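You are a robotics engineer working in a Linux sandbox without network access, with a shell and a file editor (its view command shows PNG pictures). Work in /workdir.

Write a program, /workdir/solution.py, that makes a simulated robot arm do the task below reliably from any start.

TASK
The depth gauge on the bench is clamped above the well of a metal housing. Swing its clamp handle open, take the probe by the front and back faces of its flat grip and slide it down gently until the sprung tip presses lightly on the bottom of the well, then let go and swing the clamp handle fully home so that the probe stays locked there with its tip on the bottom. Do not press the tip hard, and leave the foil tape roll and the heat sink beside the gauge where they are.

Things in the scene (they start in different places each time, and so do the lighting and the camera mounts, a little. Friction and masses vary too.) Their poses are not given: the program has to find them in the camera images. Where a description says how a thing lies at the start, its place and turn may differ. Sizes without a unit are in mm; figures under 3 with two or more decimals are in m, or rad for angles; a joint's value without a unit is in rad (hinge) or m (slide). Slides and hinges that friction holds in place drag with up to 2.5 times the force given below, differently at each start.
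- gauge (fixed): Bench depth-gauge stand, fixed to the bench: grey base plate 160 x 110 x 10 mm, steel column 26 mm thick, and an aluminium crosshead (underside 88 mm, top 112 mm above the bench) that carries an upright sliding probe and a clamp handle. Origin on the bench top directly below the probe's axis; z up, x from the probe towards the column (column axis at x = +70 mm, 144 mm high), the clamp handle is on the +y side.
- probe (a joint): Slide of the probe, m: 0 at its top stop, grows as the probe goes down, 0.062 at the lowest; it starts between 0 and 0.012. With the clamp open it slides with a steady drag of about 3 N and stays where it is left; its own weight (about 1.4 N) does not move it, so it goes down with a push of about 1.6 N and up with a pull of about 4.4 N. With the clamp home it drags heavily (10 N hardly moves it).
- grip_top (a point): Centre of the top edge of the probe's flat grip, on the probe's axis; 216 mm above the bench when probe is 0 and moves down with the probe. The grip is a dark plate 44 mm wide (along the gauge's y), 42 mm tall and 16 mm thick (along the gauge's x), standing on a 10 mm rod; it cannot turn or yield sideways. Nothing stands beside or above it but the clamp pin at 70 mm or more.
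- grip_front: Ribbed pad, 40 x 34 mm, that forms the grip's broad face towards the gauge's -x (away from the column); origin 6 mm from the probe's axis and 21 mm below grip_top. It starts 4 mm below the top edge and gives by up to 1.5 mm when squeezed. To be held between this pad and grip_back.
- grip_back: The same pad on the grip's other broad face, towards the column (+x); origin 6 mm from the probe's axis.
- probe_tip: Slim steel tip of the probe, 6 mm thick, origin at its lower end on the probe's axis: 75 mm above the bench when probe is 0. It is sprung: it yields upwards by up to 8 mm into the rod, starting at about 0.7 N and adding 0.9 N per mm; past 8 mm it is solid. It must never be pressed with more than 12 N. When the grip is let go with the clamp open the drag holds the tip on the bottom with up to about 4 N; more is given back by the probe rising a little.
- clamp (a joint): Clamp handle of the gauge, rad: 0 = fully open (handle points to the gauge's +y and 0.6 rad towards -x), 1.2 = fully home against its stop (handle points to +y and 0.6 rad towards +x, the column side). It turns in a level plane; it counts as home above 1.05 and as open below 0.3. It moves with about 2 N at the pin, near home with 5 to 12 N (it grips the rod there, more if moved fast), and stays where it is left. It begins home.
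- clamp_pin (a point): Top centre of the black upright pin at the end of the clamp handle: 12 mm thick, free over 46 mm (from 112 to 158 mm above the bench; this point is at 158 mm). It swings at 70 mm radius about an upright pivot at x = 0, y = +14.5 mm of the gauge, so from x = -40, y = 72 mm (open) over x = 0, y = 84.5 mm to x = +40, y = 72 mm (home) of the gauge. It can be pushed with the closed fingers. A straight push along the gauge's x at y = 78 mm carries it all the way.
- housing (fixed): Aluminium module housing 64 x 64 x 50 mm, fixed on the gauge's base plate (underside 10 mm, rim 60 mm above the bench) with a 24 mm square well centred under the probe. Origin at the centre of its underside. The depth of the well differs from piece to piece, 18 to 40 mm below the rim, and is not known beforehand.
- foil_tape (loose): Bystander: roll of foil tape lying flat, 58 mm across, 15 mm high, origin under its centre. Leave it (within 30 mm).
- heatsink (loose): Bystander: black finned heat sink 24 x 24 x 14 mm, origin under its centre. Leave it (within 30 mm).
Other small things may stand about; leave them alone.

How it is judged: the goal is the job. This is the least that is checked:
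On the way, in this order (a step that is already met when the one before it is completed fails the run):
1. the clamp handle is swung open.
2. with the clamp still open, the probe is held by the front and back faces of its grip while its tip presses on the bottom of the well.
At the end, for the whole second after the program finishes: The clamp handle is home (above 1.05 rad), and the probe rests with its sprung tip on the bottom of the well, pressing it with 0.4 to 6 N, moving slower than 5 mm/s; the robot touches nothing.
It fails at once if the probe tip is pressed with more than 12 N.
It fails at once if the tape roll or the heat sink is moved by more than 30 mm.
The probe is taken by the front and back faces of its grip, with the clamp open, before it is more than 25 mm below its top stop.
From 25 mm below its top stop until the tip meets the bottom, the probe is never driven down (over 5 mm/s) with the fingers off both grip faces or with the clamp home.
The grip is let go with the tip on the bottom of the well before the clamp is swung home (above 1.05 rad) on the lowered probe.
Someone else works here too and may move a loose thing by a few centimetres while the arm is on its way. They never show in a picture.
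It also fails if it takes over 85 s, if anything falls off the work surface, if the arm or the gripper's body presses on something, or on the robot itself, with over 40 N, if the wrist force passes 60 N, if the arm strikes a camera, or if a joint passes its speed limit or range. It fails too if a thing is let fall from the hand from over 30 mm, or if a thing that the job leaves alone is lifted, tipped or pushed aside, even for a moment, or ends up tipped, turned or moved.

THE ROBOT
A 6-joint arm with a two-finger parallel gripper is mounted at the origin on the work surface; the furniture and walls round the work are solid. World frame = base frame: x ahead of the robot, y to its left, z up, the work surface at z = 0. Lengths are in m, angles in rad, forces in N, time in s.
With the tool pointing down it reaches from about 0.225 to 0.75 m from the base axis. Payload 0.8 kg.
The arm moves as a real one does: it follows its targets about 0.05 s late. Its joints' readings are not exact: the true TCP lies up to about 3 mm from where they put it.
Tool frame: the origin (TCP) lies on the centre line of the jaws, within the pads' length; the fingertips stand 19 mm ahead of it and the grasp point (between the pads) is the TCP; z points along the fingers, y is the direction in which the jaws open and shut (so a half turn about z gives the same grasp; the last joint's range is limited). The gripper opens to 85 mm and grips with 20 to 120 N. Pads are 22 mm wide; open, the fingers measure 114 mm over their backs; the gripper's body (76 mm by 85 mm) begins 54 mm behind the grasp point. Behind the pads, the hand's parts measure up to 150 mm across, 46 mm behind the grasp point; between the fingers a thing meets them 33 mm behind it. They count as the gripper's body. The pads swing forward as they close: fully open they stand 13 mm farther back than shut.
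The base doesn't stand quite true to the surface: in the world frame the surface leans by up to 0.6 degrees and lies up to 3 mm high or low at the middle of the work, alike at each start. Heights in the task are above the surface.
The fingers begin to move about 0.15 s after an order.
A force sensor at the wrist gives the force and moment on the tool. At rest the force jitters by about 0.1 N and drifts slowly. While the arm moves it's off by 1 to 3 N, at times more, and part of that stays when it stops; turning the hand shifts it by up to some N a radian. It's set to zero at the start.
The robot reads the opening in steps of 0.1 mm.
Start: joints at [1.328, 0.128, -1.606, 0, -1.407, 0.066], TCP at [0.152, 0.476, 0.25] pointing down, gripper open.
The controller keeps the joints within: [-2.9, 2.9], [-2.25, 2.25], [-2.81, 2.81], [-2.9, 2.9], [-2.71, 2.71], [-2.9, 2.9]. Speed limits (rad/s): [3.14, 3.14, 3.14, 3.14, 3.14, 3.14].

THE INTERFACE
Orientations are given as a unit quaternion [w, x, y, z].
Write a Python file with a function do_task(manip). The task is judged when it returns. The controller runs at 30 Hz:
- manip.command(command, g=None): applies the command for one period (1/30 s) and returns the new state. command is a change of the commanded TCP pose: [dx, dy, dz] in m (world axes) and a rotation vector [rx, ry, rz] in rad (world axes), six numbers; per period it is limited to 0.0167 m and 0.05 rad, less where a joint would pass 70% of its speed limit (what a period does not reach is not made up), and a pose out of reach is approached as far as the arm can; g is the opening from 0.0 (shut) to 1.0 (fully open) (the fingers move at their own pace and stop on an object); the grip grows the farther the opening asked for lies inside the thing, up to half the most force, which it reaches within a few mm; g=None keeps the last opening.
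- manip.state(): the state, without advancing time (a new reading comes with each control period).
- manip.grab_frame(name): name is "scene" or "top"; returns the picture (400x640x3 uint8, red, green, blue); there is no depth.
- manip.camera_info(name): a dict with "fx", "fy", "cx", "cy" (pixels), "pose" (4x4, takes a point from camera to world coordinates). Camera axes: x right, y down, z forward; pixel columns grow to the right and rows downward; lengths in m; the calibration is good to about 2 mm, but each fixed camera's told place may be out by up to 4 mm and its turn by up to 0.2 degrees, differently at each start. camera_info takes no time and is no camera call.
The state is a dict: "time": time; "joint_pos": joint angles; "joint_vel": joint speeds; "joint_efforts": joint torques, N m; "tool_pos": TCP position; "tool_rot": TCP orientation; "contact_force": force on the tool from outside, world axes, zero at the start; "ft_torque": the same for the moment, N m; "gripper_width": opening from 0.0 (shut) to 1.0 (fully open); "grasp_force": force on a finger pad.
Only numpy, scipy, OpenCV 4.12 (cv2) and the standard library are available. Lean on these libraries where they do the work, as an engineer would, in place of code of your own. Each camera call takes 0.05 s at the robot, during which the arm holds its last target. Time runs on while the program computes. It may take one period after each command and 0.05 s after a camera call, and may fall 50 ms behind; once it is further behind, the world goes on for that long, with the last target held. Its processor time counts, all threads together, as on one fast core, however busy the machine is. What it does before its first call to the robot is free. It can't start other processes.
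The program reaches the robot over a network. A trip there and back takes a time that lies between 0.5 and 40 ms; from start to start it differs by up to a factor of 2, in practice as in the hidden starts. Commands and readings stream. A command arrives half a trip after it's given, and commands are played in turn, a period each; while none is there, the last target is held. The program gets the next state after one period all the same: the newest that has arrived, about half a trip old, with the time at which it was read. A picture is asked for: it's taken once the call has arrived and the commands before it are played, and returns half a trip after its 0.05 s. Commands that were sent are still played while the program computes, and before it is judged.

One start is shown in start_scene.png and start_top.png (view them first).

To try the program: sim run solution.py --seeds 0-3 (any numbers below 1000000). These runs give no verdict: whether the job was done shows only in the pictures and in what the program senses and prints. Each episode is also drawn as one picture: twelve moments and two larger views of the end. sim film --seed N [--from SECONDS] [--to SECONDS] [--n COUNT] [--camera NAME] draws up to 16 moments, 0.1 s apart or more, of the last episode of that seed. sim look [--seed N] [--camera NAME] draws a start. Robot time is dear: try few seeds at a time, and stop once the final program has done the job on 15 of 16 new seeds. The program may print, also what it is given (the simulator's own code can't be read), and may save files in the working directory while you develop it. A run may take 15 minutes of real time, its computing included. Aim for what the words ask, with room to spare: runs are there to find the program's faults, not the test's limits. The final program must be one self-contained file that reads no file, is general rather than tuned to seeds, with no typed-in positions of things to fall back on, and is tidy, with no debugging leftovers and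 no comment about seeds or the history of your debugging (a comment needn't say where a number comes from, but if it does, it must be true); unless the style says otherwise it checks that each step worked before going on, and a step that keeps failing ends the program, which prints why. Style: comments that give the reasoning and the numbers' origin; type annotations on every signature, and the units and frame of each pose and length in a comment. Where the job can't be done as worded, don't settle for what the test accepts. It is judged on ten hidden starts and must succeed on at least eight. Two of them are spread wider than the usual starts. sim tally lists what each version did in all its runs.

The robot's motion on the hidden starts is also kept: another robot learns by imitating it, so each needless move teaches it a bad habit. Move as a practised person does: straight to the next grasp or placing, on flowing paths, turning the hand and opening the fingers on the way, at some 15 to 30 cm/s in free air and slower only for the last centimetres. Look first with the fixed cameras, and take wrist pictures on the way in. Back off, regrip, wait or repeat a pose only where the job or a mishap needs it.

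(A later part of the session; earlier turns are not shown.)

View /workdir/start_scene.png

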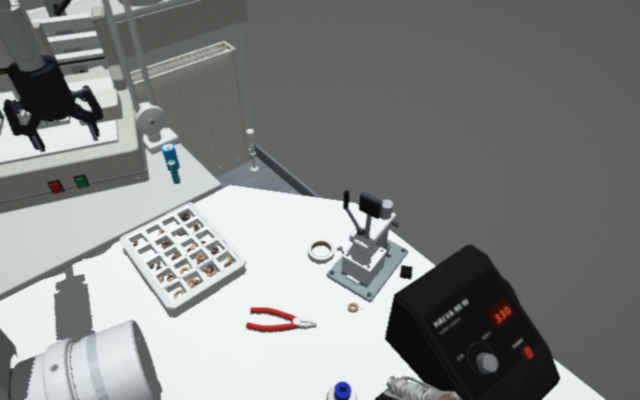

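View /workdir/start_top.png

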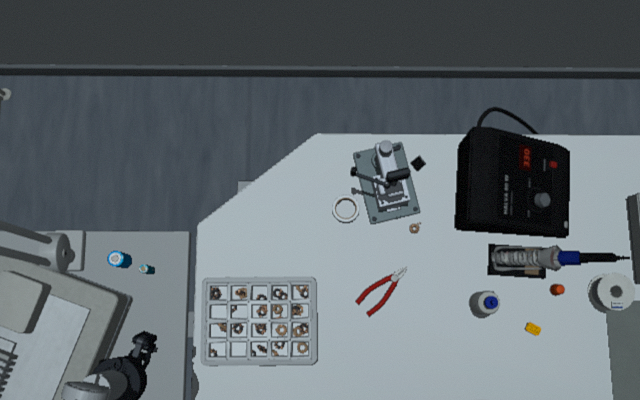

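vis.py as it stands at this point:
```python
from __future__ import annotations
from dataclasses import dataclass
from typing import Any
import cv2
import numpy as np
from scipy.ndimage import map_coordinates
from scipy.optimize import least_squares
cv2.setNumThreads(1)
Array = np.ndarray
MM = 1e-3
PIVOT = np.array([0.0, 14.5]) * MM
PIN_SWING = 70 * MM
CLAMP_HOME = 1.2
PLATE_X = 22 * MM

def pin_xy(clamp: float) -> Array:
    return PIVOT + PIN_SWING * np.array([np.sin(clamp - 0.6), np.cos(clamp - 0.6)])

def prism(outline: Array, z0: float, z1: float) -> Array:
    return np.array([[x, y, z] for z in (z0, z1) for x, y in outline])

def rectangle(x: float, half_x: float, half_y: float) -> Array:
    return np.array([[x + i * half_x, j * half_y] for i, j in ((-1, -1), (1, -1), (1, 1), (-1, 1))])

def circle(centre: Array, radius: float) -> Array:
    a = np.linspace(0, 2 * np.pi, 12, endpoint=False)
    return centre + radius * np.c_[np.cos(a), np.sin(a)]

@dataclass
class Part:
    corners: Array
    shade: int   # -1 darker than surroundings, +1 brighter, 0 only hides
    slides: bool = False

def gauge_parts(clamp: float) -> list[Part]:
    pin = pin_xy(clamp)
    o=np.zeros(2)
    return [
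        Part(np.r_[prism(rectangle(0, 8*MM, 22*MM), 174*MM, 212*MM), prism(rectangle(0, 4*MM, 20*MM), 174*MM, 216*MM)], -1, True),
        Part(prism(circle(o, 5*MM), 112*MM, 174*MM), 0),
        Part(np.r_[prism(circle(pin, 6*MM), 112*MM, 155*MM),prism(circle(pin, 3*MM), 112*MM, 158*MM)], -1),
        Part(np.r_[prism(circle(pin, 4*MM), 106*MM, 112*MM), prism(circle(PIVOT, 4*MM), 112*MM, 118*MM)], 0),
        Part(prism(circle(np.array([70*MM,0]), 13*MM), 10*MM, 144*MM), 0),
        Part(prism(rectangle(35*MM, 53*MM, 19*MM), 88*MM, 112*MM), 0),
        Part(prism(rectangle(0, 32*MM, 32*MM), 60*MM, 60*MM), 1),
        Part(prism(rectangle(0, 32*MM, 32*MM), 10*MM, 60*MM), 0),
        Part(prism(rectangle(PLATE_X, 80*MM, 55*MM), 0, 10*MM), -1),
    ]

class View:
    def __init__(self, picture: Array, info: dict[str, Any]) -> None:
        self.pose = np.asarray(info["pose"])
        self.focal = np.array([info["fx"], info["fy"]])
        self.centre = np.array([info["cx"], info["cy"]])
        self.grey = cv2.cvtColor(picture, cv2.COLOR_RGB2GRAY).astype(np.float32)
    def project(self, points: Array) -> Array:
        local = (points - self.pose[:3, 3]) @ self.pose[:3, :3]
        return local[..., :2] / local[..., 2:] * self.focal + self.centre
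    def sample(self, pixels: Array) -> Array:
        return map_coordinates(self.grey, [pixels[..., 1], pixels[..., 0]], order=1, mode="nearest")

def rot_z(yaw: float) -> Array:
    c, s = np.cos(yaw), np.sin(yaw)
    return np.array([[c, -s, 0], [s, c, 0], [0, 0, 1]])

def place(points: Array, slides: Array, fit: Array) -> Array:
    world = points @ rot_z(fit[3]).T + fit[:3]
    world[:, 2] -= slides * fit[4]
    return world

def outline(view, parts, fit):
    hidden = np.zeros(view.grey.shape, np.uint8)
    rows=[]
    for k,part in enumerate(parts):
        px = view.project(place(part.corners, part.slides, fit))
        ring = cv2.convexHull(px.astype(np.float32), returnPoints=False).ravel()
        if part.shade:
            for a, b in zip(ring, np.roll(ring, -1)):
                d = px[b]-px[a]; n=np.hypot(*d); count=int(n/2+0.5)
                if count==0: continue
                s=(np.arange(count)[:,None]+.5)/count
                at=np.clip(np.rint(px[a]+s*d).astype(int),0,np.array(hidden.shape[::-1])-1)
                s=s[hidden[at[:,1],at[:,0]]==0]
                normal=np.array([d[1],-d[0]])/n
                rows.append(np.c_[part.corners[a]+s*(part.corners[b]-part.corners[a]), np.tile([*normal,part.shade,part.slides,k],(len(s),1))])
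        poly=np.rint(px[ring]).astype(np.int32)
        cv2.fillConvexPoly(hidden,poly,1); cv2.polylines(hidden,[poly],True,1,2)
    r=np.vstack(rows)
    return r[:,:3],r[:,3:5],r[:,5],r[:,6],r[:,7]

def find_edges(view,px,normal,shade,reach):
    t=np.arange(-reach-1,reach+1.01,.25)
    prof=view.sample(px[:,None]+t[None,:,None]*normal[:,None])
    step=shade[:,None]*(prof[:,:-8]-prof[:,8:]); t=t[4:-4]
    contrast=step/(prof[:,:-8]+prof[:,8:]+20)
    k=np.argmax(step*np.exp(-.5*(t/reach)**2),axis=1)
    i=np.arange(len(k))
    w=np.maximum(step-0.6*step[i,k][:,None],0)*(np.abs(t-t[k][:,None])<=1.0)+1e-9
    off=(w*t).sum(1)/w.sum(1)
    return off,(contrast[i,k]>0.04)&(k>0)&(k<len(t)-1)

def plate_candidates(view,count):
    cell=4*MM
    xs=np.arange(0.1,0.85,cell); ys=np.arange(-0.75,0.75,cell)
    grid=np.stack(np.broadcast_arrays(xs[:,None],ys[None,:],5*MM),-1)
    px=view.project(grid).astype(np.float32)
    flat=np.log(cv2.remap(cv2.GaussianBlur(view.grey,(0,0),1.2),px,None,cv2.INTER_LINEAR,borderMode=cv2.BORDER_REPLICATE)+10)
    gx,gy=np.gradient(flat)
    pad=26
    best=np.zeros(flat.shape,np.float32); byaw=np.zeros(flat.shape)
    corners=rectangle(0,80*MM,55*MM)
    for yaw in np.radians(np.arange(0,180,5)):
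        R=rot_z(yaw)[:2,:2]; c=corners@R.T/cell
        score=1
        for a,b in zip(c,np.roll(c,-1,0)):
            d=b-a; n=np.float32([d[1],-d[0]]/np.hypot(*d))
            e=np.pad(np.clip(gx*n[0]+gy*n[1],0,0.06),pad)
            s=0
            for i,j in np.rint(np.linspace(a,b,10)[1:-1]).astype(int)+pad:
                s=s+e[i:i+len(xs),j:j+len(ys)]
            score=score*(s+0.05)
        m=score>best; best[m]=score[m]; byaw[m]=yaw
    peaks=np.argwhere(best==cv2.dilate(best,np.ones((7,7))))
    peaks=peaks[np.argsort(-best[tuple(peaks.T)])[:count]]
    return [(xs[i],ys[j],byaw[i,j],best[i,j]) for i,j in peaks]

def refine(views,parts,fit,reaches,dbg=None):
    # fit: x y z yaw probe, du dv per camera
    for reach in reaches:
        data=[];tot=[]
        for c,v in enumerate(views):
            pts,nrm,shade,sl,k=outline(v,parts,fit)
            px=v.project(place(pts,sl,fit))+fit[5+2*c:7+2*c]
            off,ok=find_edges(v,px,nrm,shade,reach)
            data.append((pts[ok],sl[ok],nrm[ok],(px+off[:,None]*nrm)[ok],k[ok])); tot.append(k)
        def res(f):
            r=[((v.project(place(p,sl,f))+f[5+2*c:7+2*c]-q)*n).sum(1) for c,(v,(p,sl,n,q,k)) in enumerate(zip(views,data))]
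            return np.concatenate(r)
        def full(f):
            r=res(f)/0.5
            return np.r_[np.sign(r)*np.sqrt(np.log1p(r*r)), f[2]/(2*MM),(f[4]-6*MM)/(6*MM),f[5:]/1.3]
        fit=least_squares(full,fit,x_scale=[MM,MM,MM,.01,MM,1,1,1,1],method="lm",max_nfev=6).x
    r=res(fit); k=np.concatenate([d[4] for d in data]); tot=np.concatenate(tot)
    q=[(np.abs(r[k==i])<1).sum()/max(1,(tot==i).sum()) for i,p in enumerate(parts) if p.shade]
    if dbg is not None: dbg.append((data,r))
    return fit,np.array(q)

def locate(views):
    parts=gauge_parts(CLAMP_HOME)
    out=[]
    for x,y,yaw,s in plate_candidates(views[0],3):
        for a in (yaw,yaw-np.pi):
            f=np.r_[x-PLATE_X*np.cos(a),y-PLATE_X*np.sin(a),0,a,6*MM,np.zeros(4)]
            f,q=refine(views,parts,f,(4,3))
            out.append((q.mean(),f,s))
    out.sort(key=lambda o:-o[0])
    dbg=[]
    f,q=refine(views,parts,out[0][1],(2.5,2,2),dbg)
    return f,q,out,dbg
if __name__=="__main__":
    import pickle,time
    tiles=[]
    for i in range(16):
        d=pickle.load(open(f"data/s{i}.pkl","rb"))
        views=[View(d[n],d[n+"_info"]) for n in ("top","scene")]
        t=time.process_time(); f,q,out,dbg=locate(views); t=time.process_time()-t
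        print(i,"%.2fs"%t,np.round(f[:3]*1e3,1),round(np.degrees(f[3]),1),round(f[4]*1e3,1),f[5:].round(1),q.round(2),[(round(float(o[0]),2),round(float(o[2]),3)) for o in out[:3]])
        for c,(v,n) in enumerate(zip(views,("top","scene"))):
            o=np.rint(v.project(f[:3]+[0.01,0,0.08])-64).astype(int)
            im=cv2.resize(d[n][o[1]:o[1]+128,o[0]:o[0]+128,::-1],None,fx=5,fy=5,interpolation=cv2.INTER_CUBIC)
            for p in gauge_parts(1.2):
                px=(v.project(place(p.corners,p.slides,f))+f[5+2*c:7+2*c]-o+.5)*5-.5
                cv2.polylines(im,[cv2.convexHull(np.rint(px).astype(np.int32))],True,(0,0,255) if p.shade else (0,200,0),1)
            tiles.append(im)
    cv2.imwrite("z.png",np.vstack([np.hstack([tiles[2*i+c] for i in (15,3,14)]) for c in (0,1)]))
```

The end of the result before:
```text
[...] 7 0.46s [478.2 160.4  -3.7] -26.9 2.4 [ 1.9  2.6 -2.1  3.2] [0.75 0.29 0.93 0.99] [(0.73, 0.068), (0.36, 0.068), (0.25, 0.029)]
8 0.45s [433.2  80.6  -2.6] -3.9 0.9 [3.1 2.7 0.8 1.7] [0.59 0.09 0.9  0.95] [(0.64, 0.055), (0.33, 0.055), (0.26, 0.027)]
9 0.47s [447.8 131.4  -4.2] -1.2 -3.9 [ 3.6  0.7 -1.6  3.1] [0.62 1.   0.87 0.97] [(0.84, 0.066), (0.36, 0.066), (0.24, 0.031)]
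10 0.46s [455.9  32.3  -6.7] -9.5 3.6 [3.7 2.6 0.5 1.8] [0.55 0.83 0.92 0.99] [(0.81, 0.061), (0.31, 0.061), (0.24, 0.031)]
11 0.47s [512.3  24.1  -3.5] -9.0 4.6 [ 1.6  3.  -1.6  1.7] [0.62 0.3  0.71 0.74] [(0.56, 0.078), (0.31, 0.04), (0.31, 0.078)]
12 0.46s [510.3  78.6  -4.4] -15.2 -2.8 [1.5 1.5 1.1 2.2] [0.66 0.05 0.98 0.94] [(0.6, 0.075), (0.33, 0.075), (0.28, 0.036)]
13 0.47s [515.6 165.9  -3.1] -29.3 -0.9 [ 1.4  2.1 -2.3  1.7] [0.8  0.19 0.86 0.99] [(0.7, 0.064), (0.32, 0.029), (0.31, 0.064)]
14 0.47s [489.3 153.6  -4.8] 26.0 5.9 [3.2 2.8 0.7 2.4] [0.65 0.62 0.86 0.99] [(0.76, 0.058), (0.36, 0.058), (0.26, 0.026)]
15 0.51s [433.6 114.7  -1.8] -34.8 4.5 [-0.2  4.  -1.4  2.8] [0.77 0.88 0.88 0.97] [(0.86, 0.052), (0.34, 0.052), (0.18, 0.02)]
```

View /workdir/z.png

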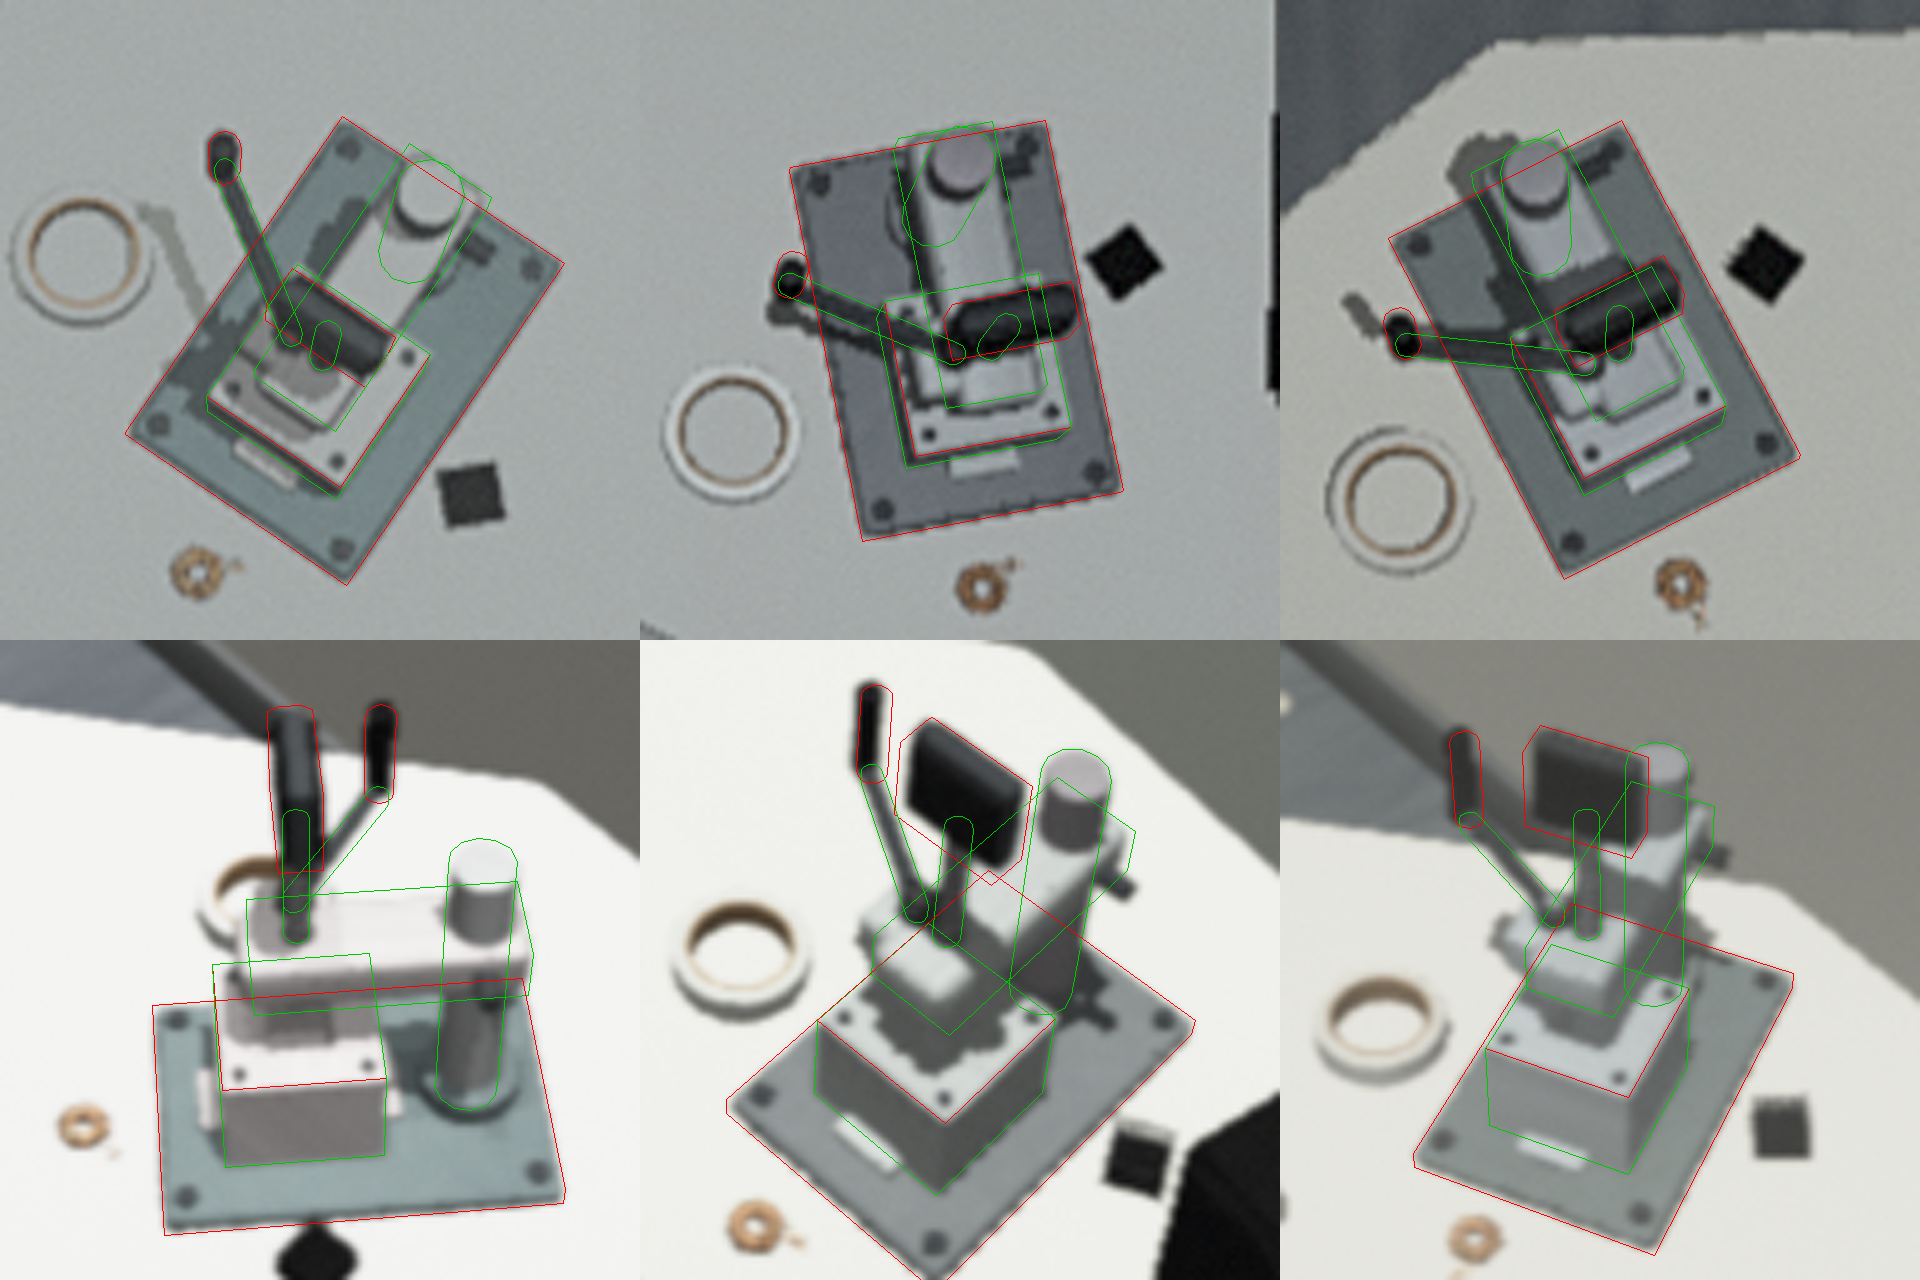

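```bash
cd /workdir; cat > cal.py <<'E'
import vis,pickle,numpy as np
from vis import *
D=[pickle.load(open(f"data/s{i}.pkl","rb")) for i in range(16)]
V=[[View(d[n],d[n+"_info"]) for n in ("top","scene")] for d in D]
F=[locate(v)[0] for v in V]
def mk(px=25,ph=0,gr=4,gx=8,gy=22,pr=6,hx=0,pz=0):
    P=gauge_parts(1.2)
    P[-1].corners=prism(rectangle(px*MM,(80+ph)*MM,(55+ph)*MM),pz*MM,10*MM)
    b=gr*0.6
    P[0].corners=np.r_[prism(rectangle(0,gx*MM,(gy-b)*MM),(174+b)*MM,(216-b)*MM),prism(rectangle(0,(gx-b)*MM,gy*MM),(174+b)*MM,(216-b)*MM),prism(rectangle(0,(gx-b)*MM,(gy-b)*MM),174*MM,216*MM)]
    pin=pin_xy(1.2)
    P[2].corners=np.r_[prism(circle(pin, pr*MM), 112*MM, 155*MM),prism(circle(pin, 3*MM), 112*MM, 158*MM)]
    return P
def ev(**k):
    P=mk(**k); Q=[];G=[];R=[]
    for v,f in zip(V,F):
        dbg=[];g,q=refine(v,P,f,(3,2,2),dbg);Q.append(q);G.append(g);R.append(np.minimum(abs(dbg[0][1]),1).mean())
    G=np.array(G);print(k,np.mean(Q,0).round(2),np.mean(R).round(3),"z",(G[:,2].mean()*1e3).round(1),(G[:,2].std()*1e3).round(1),"probe",(G[:,4].min()*1e3).round(1),(G[:,4].max()*1e3).round(1),G[:,5:].mean(0).round(1),G[:,5:].std(0).round(1))
for px in (22,23,24,25,26,27): ev(px=px)
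for gr in (2,6,8): ev(gr=gr)
for gx in (6,7): ev(gx=gx)
for ph in (-1,-.5,.5): ev(ph=ph)
ev(pr=5)
E
OPENBLAS_NUM_THREADS=1 python3 cal.py
```

```text
{'px': 22} [0.73 0.6  0.88 0.95] 0.371 z -4.0 1.3 probe -2.3 12.4 [ 2.   2.6 -0.9  2. ] [1.2 0.8 1.  0.6]
{'px': 23} [0.7  0.64 0.86 0.94] 0.389 z -3.4 1.2 probe -2.8 12.1 [ 1.6  3.4 -1.8  2.4] [1.3 0.9 1.2 0.6]
{'px': 24} [0.63 0.67 0.83 0.92] 0.429 z -2.9 1.0 probe -3.5 11.0 [ 1.3  4.2 -2.4  2.7] [1.5 0.9 1.4 0.7]
{'px': 25} [0.61 0.7  0.76 0.87] 0.479 z -2.4 0.8 probe -6.0 9.4 [ 1.   4.3 -2.8  2.8] [1.5 1.  1.4 0.7]
{'px': 26} [0.64 0.72 0.73 0.73] 0.49 z -2.1 0.9 probe -10.7 8.2 [ 0.7  3.4 -2.6  2.5] [1.2 1.2 1.4 0.7]
{'px': 27} [0.68 0.68 0.77 0.64] 0.463 z -1.5 1.1 probe -3.4 7.5 [ 0.4  2.  -2.   2. ] [0.9 1.  1.3 0.7]
{'gr': 2} [0.55 0.71 0.71 0.89] 0.466 z -2.3 0.9 probe -8.4 10.8 [ 1.2  4.1 -2.4  2.8] [1.5 1.  1.4 0.7]
{'gr': 6} [0.74 0.68 0.78 0.85] 0.468 z -2.3 0.7 probe -10.9 8.5 [ 0.8  4.4 -3.1  2.8] [1.4 1.1 1.3 0.6]
{'gr': 8} [0.79 0.68 0.78 0.84] 0.454 z -2.1 0.7 probe -11.5 7.3 [ 0.6  4.3 -3.1  2.7] [1.3 1.1 1.1 0.6]
{'gx': 6} [0.62 0.71 0.69 0.9 ] 0.452 z -2.0 0.8 probe -8.2 7.6 [ 0.8  4.3 -2.8  2.6] [1.2 1.  1.2 0.6]
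{'gx': 7} [0.77 0.68 0.79 0.84] 0.467 z -2.4 0.8 probe -11.9 8.3 [ 0.9  4.3 -3.1  2.9] [1.4 1.1 1.4 0.6]
{'ph': -1} [0.61 0.74 0.71 0.84] 0.516 z 0.8 1.3 probe -9.1 9.4 [ 0.2  3.1 -2.4  3. ] [1.4 1.2 1.4 0.6]
{'ph': -0.5} [0.61 0.72 0.73 0.87] 0.495 z -0.5 0.9 probe -9.5 9.4 [ 0.7  3.7 -2.5  3.1] [1.4 1.1 1.4 0.6]
{'ph': 0.5} [0.64 0.68 0.8  0.84] 0.474 z -4.7 1.0 probe -4.4 9.6 [ 1.3  4.6 -3.   2.3] [1.6 0.9 1.4 0.7]
{'pr': 5} [0.62 0.71 0.76 0.87] 0.48 z -2.4 1.0 probe -4.6 9.4 [ 1.   4.4 -2.9  2.9] [1.7 0.8 1.4 0.8]
```

```bash
cd /workdir; sed -i 's/^PLATE_X = 22/PLATE_X = 20/' vis.py; sed -i '/^for px in/,$d; s/px=25/px=20/' cal.py; cat >> cal.py <<'E'
for px in (18,19,20,21): ev(px=px)
for gr in (2,6,8): ev(gr=gr)
for gx in (6,7): ev(gx=gx)
for gx in (6,7): ev(gx=gx,gr=6)
for gy in (20,21): ev(gy=gy)
for ph in (-1,-.5,.5): ev(ph=ph)
ev(pr=5)
E
OPENBLAS_NUM_THREADS=1 python3 cal.py
```

```text
{'px': 18} [0.75 0.47 0.73 0.8 ] 0.461 z -2.1 1.2 probe 0.8 10.4 [ 1.3 -1.7  1.6  0.1] [1.5 1.4 1.3 0.9]
{'px': 19} [0.75 0.48 0.84 0.85] 0.44 z -3.1 1.2 probe -0.2 9.6 [ 1.7 -0.7  1.1  0.5] [1.2 1.2 1.1 0.9]
{'px': 20} [0.76 0.52 0.88 0.9 ] 0.411 z -3.7 1.3 probe -1.0 9.0 [1.9 0.4 0.6 1. ] [1.  1.1 0.9 0.8]
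{'px': 21} [0.77 0.54 0.88 0.94] 0.385 z -4.0 1.4 probe -1.7 8.0 [ 2.   1.5 -0.1  1.5] [1.  1.  0.9 0.6]
{'gr': 2} [0.7  0.52 0.88 0.88] 0.415 z -3.4 1.3 probe -2.3 9.7 [2.  0.1 0.8 1. ] [1.  1.  0.9 0.7]
{'gr': 6} [0.88 0.51 0.88 0.9 ] 0.393 z -3.6 1.2 probe -1.5 9.3 [1.6 0.6 0.3 0.9] [1.1 1.  0.9 0.8]
{'gr': 8} [0.89 0.51 0.88 0.89] 0.389 z -3.2 1.2 probe -1.3 8.2 [ 1.2  0.6 -0.   0.8] [1.1 1.  1.1 0.8]
{'gx': 6} [0.79 0.51 0.88 0.89] 0.416 z -3.0 1.2 probe -1.9 7.9 [ 1.5  0.9 -0.2  1.2] [0.9 1.1 1.1 0.6]
{'gx': 7} [0.88 0.51 0.88 0.9 ] 0.398 z -3.4 1.3 probe -1.7 8.8 [1.7 0.7 0.2 1.1] [1.  1.  0.9 0.7]
{'gx': 6, 'gr': 6} [0.71 0.53 0.88 0.87] 0.429 z -2.5 1.1 probe -1.2 7.5 [ 1.3  0.8 -0.3  1.2] [0.9 1.1 1.1 0.6]
{'gx': 7, 'gr': 6} [0.88 0.5  0.88 0.89] 0.394 z -3.1 1.2 probe -1.6 8.4 [ 1.3  0.9 -0.2  1. ] [1.  1.  1.  0.7]
{'gy': 20} [0.8  0.51 0.88 0.9 ] 0.41 z -3.4 1.3 probe -0.1 9.8 [1.6 0.6 0.2 1. ] [1.1 1.  1.  0.8]
{'gy': 21} [0.82 0.52 0.88 0.9 ] 0.403 z -3.5 1.3 probe -0.4 9.3 [1.7 0.6 0.3 1. ] [1.1 1.1 1.  0.8]
{'ph': -1} [0.75 0.53 0.88 0.93] 0.426 z 0.8 1.5 probe -0.4 9.3 [ 1.2 -0.3  1.2  1.6] [1.1 1.1 0.8 0.5]
{'ph': -0.5} [0.76 0.53 0.88 0.92] 0.411 z -1.2 1.4 probe -0.7 9.6 [1.6 0.  0.9 1.4] [1.1 1.1 0.9 0.7]
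{'ph': 0.5} [0.77 0.53 0.87 0.86] 0.429 z -6.4 1.2 probe -1.5 8.5 [2.3 0.8 0.2 0.6] [1.  1.1 0.9 0.7]
{'pr': 5} [0.76 0.51 0.88 0.9 ] 0.41 z -3.8 1.3 probe -1.0 9.2 [2.  0.4 0.6 1.1] [1.1 1.  0.9 0.7]
```

```bash
cd /workdir; sed -i '/^for px in/,$d; s/px=20/px=21/; s/gr=4/gr=7/; s/pz=0)/pz=0,cl=1.2)/; s/pin=pin_xy(1.2)/pin=pin_xy(cl)/; s/gauge_parts(1.2)/gauge_parts(cl)/' cal.py; cp cal.py cal0.py; cat >> cal.py <<'E'
for i,(v,f) in enumerate(zip(V,F)):
    print(i,[refine(v,mk(cl=c,ph=-.5),f,(3,2,2))[1][1].round(2).item() for c in (1.08,1.11,1.14,1.17,1.2,1.23)])
tiles=[]
for i in (0,8,12,9):
    P=mk(ph=-.5); f,q=refine(V[i],P,F[i],(3,2,2))
    for c,(v,n) in enumerate(zip(V[i],("top","scene"))):
            o=np.rint(v.project(f[:3]+[0.01,0,0.1])-60).astype(int)
            im=cv2.resize(D[i][n][o[1]:o[1]+120,o[0]:o[0]+120,::-1],None,fx=5,fy=5,interpolation=cv2.INTER_CUBIC)
            for p in P:
                px=(v.project(place(p.corners,p.slides,f))+f[5+2*c:7+2*c]-o+.5)*5-.5
                if p.shade: cv2.polylines(im,[cv2.convexHull(np.rint(px).astype(np.int32))],True,(0,0,255),1)
            tiles.append(im)
cv2.imwrite("z.png",np.vstack([np.hstack([tiles[2*i+c] for i in range(4)]) for c in (0,1)]))
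E
OPENBLAS_NUM_THREADS=1 python3 cal.py
```

View /workdir/z.png

```text
0 [0.8, 0.93, 0.61, 0.17, 0.05, 0.03]
1 [0.16, 0.37, 0.84, 0.98, 0.77, 0.4]
2 [0.02, 0.26, 0.94, 1.0, 0.94, 0.26]
3 [0.25, 0.64, 0.95, 0.75, 0.48, 0.16]
4 [0.1, 0.15, 0.89, 1.0, 0.85, 0.09]
5 [0.08, 0.12, 0.68, 1.0, 0.93, 0.4]
6 [0.12, 0.22, 0.68, 0.98, 0.9, 0.44]
7 [0.15, 0.83, 0.95, 0.82, 0.05, 0.1]
8 [0.33, 1.0, 0.97, 0.54, 0.08, 0.09]
9 [0.06, 0.1, 0.74, 1.0, 0.94, 0.18]
10 [0.03, 0.21, 0.84, 1.0, 0.76, 0.28]
11 [0.53, 0.97, 0.97, 0.89, 0.17, 0.1]
12 [0.45, 1.0, 0.95, 0.5, 0.05, 0.04]
13 [0.23, 0.84, 0.92, 0.65, 0.12, 0.05]
14 [0.12, 0.5, 0.93, 0.9, 0.57, 0.17]
15 [0.12, 0.1, 0.76, 0.98, 0.86, 0.31]
```

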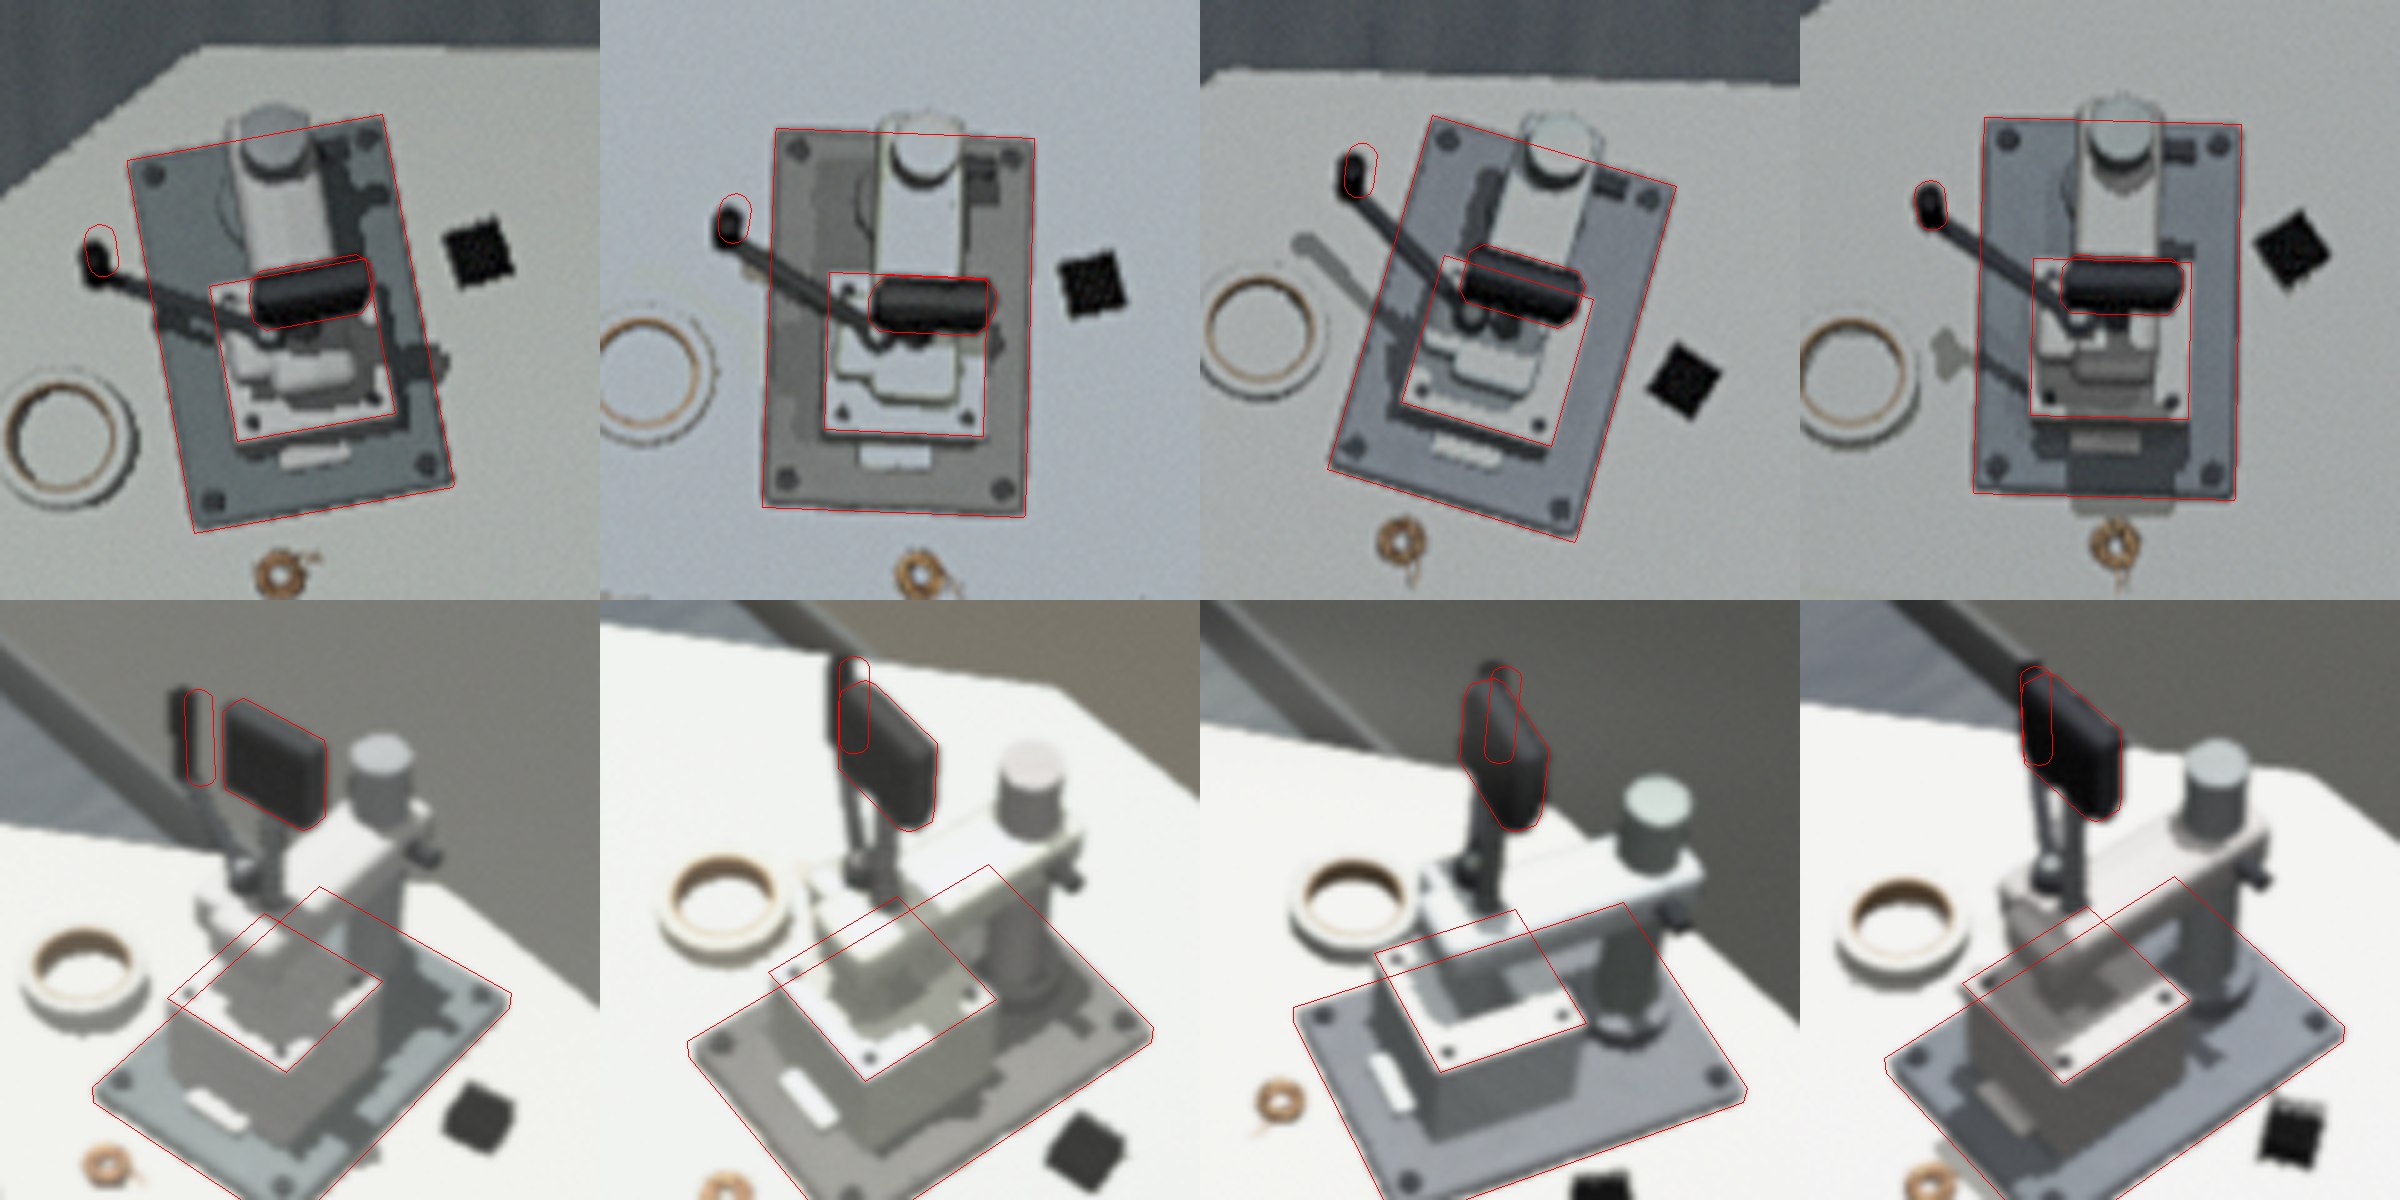

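```bash
cd /workdir; cat > vis.py <<'E'
"""Depth gauge: open the clamp, lower the probe onto the bottom of the well, clamp it again.

The gauge is found by fitting its outline to both fixed cameras. That is good to a few
millimetres; the rest is done by feel: the clamp's end stops, the centring of the jaws on
the grip and the sprung tip's touch all show in the wrist force.

Units are m, rad, N and s. Frames:
  world  the robot's base frame;
  gauge  origin on the bench below the probe, z up, x towards the column, clamp on +y.
The hand points down with its jaws along the gauge's x for the whole job.
"""
from __future__ import annotations

from dataclasses import dataclass
from typing import Any, Callable, Sequence

import cv2
import numpy as np
from scipy.interpolate import make_interp_spline
from scipy.ndimage import map_coordinates
from scipy.optimize import least_squares
from scipy.spatial.transform import Rotation

Array = np.ndarray
MM = 1e-3

# The gauge, from the task's description (m in the gauge frame, rad).
PIVOT = np.array([0.0, 14.5, 0.0]) * MM
PIN_SWING, PIN_RADIUS, PIN_TOP = 70 * MM, 6 * MM, 158 * MM
CLAMP_OPEN, CLAMP_HOME = 0.0, 1.2
GRIP_TOP, GRIP_THICKNESS = 216 * MM, 16 * MM  # GRIP_TOP with the probe at its top stop
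PLATE_HALF = np.array([80, 55]) * MM
PLATE_X = 21 * MM  # middle of the base plate; not in the description, measured in pictures


class StepFailed(Exception):
    """A step did not have its effect; the message says why."""


def pin_position(clamp: float) -> Array:
    """Foot of the pin's axis on the bench (m, gauge frame) at a clamp angle (rad)."""
    return PIVOT + PIN_SWING * np.array([np.sin(clamp - 0.6), np.cos(clamp - 0.6), 0.0])


# ------------------------------------------------------------------------------ seeing

# Places in the fitted vector: the gauge's origin (m, world), its yaw and lean (rad, world
# axes), its two joints (m, rad), and a picture shift per camera (px) that takes up the
# error in that camera's told pose.
ORIGIN, YAW, LEAN, PROBE, CLAMP, SHIFTS = slice(0, 3), 3, slice(4, 6), 6, 7, slice(8, 12)
FIXED, ON_PROBE, ON_CLAMP = 0, 1, 2


@dataclass
class Part:
    """A convex piece of the gauge."""

    corners: Array  # m, gauge frame, with probe = 0 and the clamp home
    shade: int  # -1 darker than what lies round it, +1 brighter, 0 only hides other parts
    carrier: int = FIXED


def box(x: float, half_x: float, half_y: float, z0: float, z1: float) -> Array:
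    """Corners (m, gauge frame) of a box about y = 0 whose place and sizes are given in mm."""
    return MM * np.array([[x + i * half_x, j * half_y, z]
                          for i in (-1, 1) for j in (-1, 1) for z in (z0, z1)])


def post(foot: Array, radius: float, z0: float, z1: float) -> Array:
    """Corners (m, gauge frame) of an upright cylinder over foot (m); its sizes are in mm."""
    return foot + MM * np.array([[radius * np.cos(a), radius * np.sin(a), z]
                                 for a in np.radians(range(0, 360, 30)) for z in (z0, z1)])


def gauge_parts() -> list[Part]:
    """The gauge from the top down, so that each part can hide only the parts after it.

    The rounding of grip and pin, the handle's arm and the crosshead's plan are judged from
    pictures; the other sizes are the description's.
    """
    pin = pin_position(CLAMP_HOME)
    grip = np.r_[box(0, 8, 18, 178, 212), box(0, 4, 22, 178, 212), box(0, 4, 18, 174, 216)]
    return [
        Part(grip, -1, ON_PROBE),
        Part(post(np.zeros(3), 5, 112, 174), 0),  # rod
        Part(np.r_[post(pin, 6, 112, 155), post(pin, 3, 112, 158)], -1, ON_CLAMP),
        Part(np.r_[post(pin, 4, 106, 112), post(PIVOT, 4, 112, 118)], 0, ON_CLAMP),  # arm
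        Part(post(np.array([70 * MM, 0, 0]), 13, 10, 144), 0),  # column
        Part(box(33, 55, 19, 88, 112), 0),  # crosshead
        Part(box(0, 32, 32, 60, 60), 1),  # the housing's rim
        Part(box(0, 32, 32, 10, 60), 0),  # its walls
        Part(box(PLATE_X / MM, *PLATE_HALF / MM, 0, 10), -1),
    ]


class View:
    """One picture and the camera that took it."""

    def __init__(self, picture: Array, info: dict[str, Any]) -> None:
        self.pose = np.asarray(info["pose"])  # camera to world, m
        self.focal = np.array([info["fx"], info["fy"]])
        self.centre = np.array([info["cx"], info["cy"]])
        self.grey = cv2.cvtColor(picture, cv2.COLOR_RGB2GRAY).astype(np.float32)

    def project(self, points: Array) -> Array:
        """Pixels (column, row) of points (m, world)."""
        local = (points - self.pose[:3, 3]) @ self.pose[:3, :3]
        return local[..., :2] / local[..., 2:] * self.focal + self.centre


def turn(yaw: float) -> Array:
    """Matrix of a turn (rad) about z."""
    c, s = np.cos(yaw), np.sin(yaw)
    return np.array([[c, -s, 0], [s, c, 0], [0, 0, 1]])


def gauge_axes(fit: Array) -> Array:
    """Rotation matrix from the gauge frame to the world."""
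    return Rotation.from_rotvec([*fit[LEAN], 0]).as_matrix() @ turn(fit[YAW])


def pose_points(points: Array, carrier: Array, fit: Array) -> Array:
    """World positions (m) of model points (m, gauge frame), each moved with its carrier."""
    swung = (points - PIVOT) @ turn(CLAMP_HOME - fit[CLAMP]).T + PIVOT
    moved = np.where(carrier[:, None] == ON_CLAMP, swung, points)
    moved[carrier == ON_PROBE, 2] -= fit[PROBE]
    return moved @ gauge_axes(fit).T + fit[ORIGIN]


def visible_outline(view: View, parts: list[Part], fit: Array) -> tuple[Array, Array, Array]:
    """Points 2 px apart on the parts' unhidden outlines.

    Returns the points (m, gauge frame), their outward normals in the picture, and the
    index of the part that each belongs to.
    """
    hidden = np.zeros(view.grey.shape, np.uint8)
    points, normals, owners = [], [], []
    for index, part in enumerate(parts):
        pixels = view.project(
            pose_points(part.corners, np.full(len(part.corners), part.carrier), fit))
        ring = cv2.convexHull(pixels.astype(np.float32), returnPoints=False).ravel()
        if part.shade:
            closed = np.r_[ring, ring[0]]
            sides = np.diff(pixels[closed], axis=0)
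            lengths = np.hypot(*sides.T)
            ends = np.cumsum(lengths)
            along = np.arange(1.0, ends[-1], 2.0)
            side = np.searchsorted(ends, along)
            rest = ((ends[side] - along) / lengths[side])[:, None]
            at = pixels[closed[side + 1]] - rest * sides[side]
            seen = map_coordinates(hidden, at.T[::-1], order=0, cval=1) == 0
            corners = part.corners[closed]
            points.append((rest * corners[side] + (1 - rest) * corners[side + 1])[seen])
            normals.append((sides[side, ::-1] * [1, -1] / lengths[side, None])[seen])
            owners.append(np.full(seen.sum(), index))
        outline = np.rint(pixels[ring]).astype(np.int32)
        cv2.fillConvexPoly(hidden, outline, 1)
        cv2.polylines(hidden, [outline], True, 1, 2)  # the blur reaches a pixel farther
    return np.vstack(points), np.vstack(normals), np.concatenate(owners)


def nearest_edges(view: View, pixels: Array, normals: Array, shade: Array,
                  reach: float) -> tuple[Array, Array]:
    """Pixels of the best edge of the right sign within reach (px), and whether there is one."""
    offsets = np.arange(-reach - 1, reach + 1.01, 0.25)
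    line = pixels[:, None] + offsets[:, None] * normals[:, None]
    profile = map_coordinates(view.grey, [line[..., 1], line[..., 0]], order=1, mode="nearest")
    inside, outside, offsets = profile[:, :-8], profile[:, 8:], offsets[4:-4]  # 1 px each way
    step = shade[:, None] * (inside - outside)
    best = np.argmax(step * np.exp(-0.5 * (offsets / reach) ** 2), axis=1)
    rows = np.arange(len(best))
    # The centroid of the peak places the edge to a fraction of a pixel.
    weights = 1e-9 + (np.maximum(step - 0.6 * step[rows, best, None], 0)
                      * (np.abs(offsets - offsets[best, None]) <= 1))
    found = pixels + (weights @ offsets / weights.sum(axis=1))[:, None] * normals
    contrast = step[rows, best] / ((inside + outside)[rows, best] + 20)
    return found, (contrast > 0.04) & (best > 0) & (best < len(offsets) - 1)


def fit_outline(views: list[View], parts: list[Part], fit: Array,
                reach: float) -> tuple[Array, float]:
    """Pull the model onto the edges within reach (px).

    Returns the new fit and the share of the outline that lies within a pixel of an edge,
    averaged over the parts so that the small pin counts as much as the plate.
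    """
    shades = np.array([part.shade for part in parts])
    carriers = np.array([part.carrier for part in parts])
    matches = []
    for view, shift in zip(views, fit[SHIFTS].reshape(-1, 2)):
        points, normals, owners = visible_outline(view, parts, fit)
        pixels = view.project(pose_points(points, carriers[owners], fit)) + shift
        edges, found = nearest_edges(view, pixels, normals, shades[owners], reach)
        matches.append((points, normals, owners, edges, found))

    def misses(trial: Array) -> Array:
        """Distances (px) from model to edge; 5 px, a plain miss, where none was found."""
        return np.concatenate([
            np.where(found, np.sum(normals * (
                view.project(pose_points(points, carriers[owners], trial)) + shift - edges), 1), 5)
            for view, shift, (points, normals, owners, edges, found)
            in zip(views, trial[SHIFTS].reshape(-1, 2), matches)])

    def residuals(trial: Array) -> Array:
        # Cauchy loss against shadows' edges. The priors (bench height, lean, camera error)
        # have the spreads that the description implies, and weigh threefold because
        # neighbouring edge points share their errors.
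        scaled = misses(trial) / 0.5
        priors = np.r_[trial[2] / (2 * MM), trial[LEAN] / 0.006, trial[SHIFTS] / 1.3]
        return np.r_[np.sign(scaled) * np.sqrt(np.log1p(scaled ** 2)), 3 * priors,
                     (trial[PROBE] - 6 * MM) / (6 * MM), (trial[CLAMP] - 1.15) / 0.1]

    scale = np.r_[[MM] * 3, [0.01] * 3, MM, 0.02, [1] * 4]
    fit = least_squares(residuals, fit, x_scale=scale, max_nfev=4).x
    hits = np.abs(misses(fit)) < 1
    owners = np.concatenate([match[2] for match in matches])
    return fit, float(np.mean([hits[owners == k].mean() for k in np.unique(owners)]))


def plate_candidates(view: View, count: int) -> list[tuple[Array, float]]:
    """Centres (m, world) and yaws (rad, but for a half turn) of dark plate-sized rectangles."""
    cell = 4 * MM
    xs, ys = np.arange(0.0, 0.8, cell), np.arange(-0.76, 0.76, cell)  # all the arm can reach
    grid = np.stack(np.broadcast_arrays(xs[:, None], ys, 5 * MM), axis=-1)
    plan = cv2.remap(cv2.GaussianBlur(view.grey, (0, 0), 1.2),
                     view.project(grid).astype(np.float32), None, cv2.INTER_LINEAR,
                     borderMode=cv2.BORDER_REPLICATE)
    slope_x, slope_y = np.gradient(np.log(plan + 10))  # the log evens out the lighting
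    margin = int(np.hypot(*PLATE_HALF) / cell) + 2
    yaws = np.radians(range(0, 180, 5))
    scores = np.ones((len(yaws), *plan.shape), np.float32)
    for score, yaw in zip(scores, yaws):
        corners = [[-1, -1], [1, -1], [1, 1], [-1, 1]] * PLATE_HALF @ turn(yaw)[:2, :2].T / cell
        for a, b in zip(corners, np.roll(corners, -1, axis=0)):
            along = ((b - a) / np.linalg.norm(b - a)).astype(np.float32)
            # Capped and multiplied, so that four fair sides beat one or two strong ones.
            edge = np.pad(np.clip(slope_x * along[1] - slope_y * along[0], 0, 0.06), margin)
            taps = np.rint(np.linspace(a, b, 10)[1:-1]).astype(int) + margin
            score *= 0.05 + sum(edge[i:i + len(xs), j:j + len(ys)] for i, j in taps)
    best = scores.max(axis=0)
    peaks = np.argwhere(best == cv2.dilate(best, np.ones((7, 7))))
    peaks = peaks[np.argsort(-best[tuple(peaks.T)])[:count]]
    return [(grid[i, j] * [1, 1, 0], yaws[scores[:, i, j].argmax()]) for i, j in peaks]


def locate_gauge(views: list[View]) -> tuple[Array, float]:
    """The best fit of the gauge to the views (top camera first), and its share of hits."""
    parts = gauge_parts()
    best, best_share = np.zeros(12), -1.0
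    for centre, plate_yaw in plate_candidates(views[0], 4):
        for yaw in (plate_yaw, plate_yaw - np.pi):
            origin = centre - PLATE_X * turn(yaw)[:, 0]
            fit = np.r_[origin, yaw, 0, 0, 6 * MM, 1.15, np.zeros(4)]  # joints mid-range
            for reach in (4.0, 3.0):
                fit, share = fit_outline(views, parts, fit, reach)
            if share > best_share:
                best, best_share = fit, share
        if best_share > 0.7:
            break
    for reach in (3.0, 2.0, 2.0):
        best, best_share = fit_outline(views, parts, best, reach)
    return best, best_share
E
cat > tv.py <<'E'
import pickle,time,glob,sys
from vis import *
cv2.setNumThreads(1)
G=[]
for i in range(16):
    d=pickle.load(open(f"data/s{i}.pkl","rb"))
    views=[View(d[n],d[n+"_info"]) for n in ("top","scene")]
    t=time.process_time(); f,q=locate_gauge(views); t=time.process_time()-t;G.append(f)
    print(i,"%.2fs"%t,np.round(f[:3]*1e3,1),np.degrees(f[3:6]).round(2),round(f[6]*1e3,1),f[7].round(2),f[8:].round(1),round(q,2))
print(np.mean(G,0).round(4),np.std(G,0).round(4))
E
OPENBLAS_NUM_THREADS=1 python3 tv.py
```

```text
0 0.48s [500.6 147.8  -0.8] [10.57  0.1   0.1 ] 9.6 1.1 [ 0.1 -0.4 -0.6  0.7] 0.94
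1 0.39s [507.9  81.4  -1.8] [30.04  0.25  0.14] 4.7 1.17 [-1.   1.6  1.5  0.5] 0.94
2 0.34s [486.4  87.7  -1. ] [2.9  0.12 0.07] 6.2 1.17 [ 0.8 -1.  -1.4  0.6] 0.86
3 0.38s [442.1  20.   -1. ] [9.65 0.01 0.08] 5.8 1.15 [ 1.1  0.2 -0.5 -0. ] 0.9
4 0.36s [502.6 138.9  -0.6] [-13.63   0.06   0.07] 4.0 1.16 [ 0.   0.7  0.4 -0. ] 0.93
5 0.32s [481.2  73.7  -0.9] [-23.91   0.07   0.03] 4.7 1.17 [ 0.4  1.   0.4 -0.2] 0.93
6 0.32s [485.6  81.   -0. ] [18.03  0.07  0.03] 0.2 1.18 [ 0.8  0.4 -0.2 -0.4] 0.95
7 0.39s [471.8 156.4  -1. ] [-27.2   -0.04   0.03] 3.5 1.14 [ 0.1 -0.6 -0.4  1. ] 0.92
8 0.32s [ 4.299e+02  7.530e+01 -4.000e-01] [-4.    0.09  0.05] 2.5 1.13 [ 0.4  1.   0.4 -0.4] 0.87
9 0.33s [443.8 125.8  -0.9] [-1.22  0.03  0.11] -0.6 1.18 [ 0.9 -1.3 -1.7  1. ] 0.93
10 0.34s [451.7  25.9  -1. ] [-9.5   0.24 -0.06] 6.8 1.17 [ 0.4  0.6  0.  -0.2] 0.93
11 0.34s [506.7  21.6  -0.7] [-9.47  0.18  0.37] 7.7 1.13 [ 0.2  0.5 -0.2  0.1] 0.82
12 0.45s [508.2  74.   -1.2] [-15.25   0.05   0.02] 1.4 1.12 [-0.7  0.4  0.6  0.9] 0.94
13 0.37s [510.5 163.8  -0.8] [-29.55  -0.04   0.06] 1.3 1.13 [ 0.5 -0.4 -0.7  0.6] 0.92
14 0.39s [485.3 147.4  -1.2] [25.8   0.08  0.15] 8.7 1.15 [-0.   0.9  0.4  0.2] 0.93
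15 0.35s [427.4 113.4  -0.9] [-34.95  -0.     0.18] 7.7 1.17 [-0.7  0.7  0.9  0.8] 0.91
[ 4.7760e-01  9.5900e-02 -9.0000e-04 -7.8200e-02  1.4000e-03  1.6000e-03
  4.6000e-03  1.1515e+00  2.1380e-01  2.7500e-01 -7.2200e-02  3.2170e-01] [2.860e-02 4.660e-02 4.000e-04 3.325e-01 1.500e-03 1.600e-03 3.000e-03
 2.290e-02 5.778e-01 7.709e-01 7.932e-01 4.770e-01]
```

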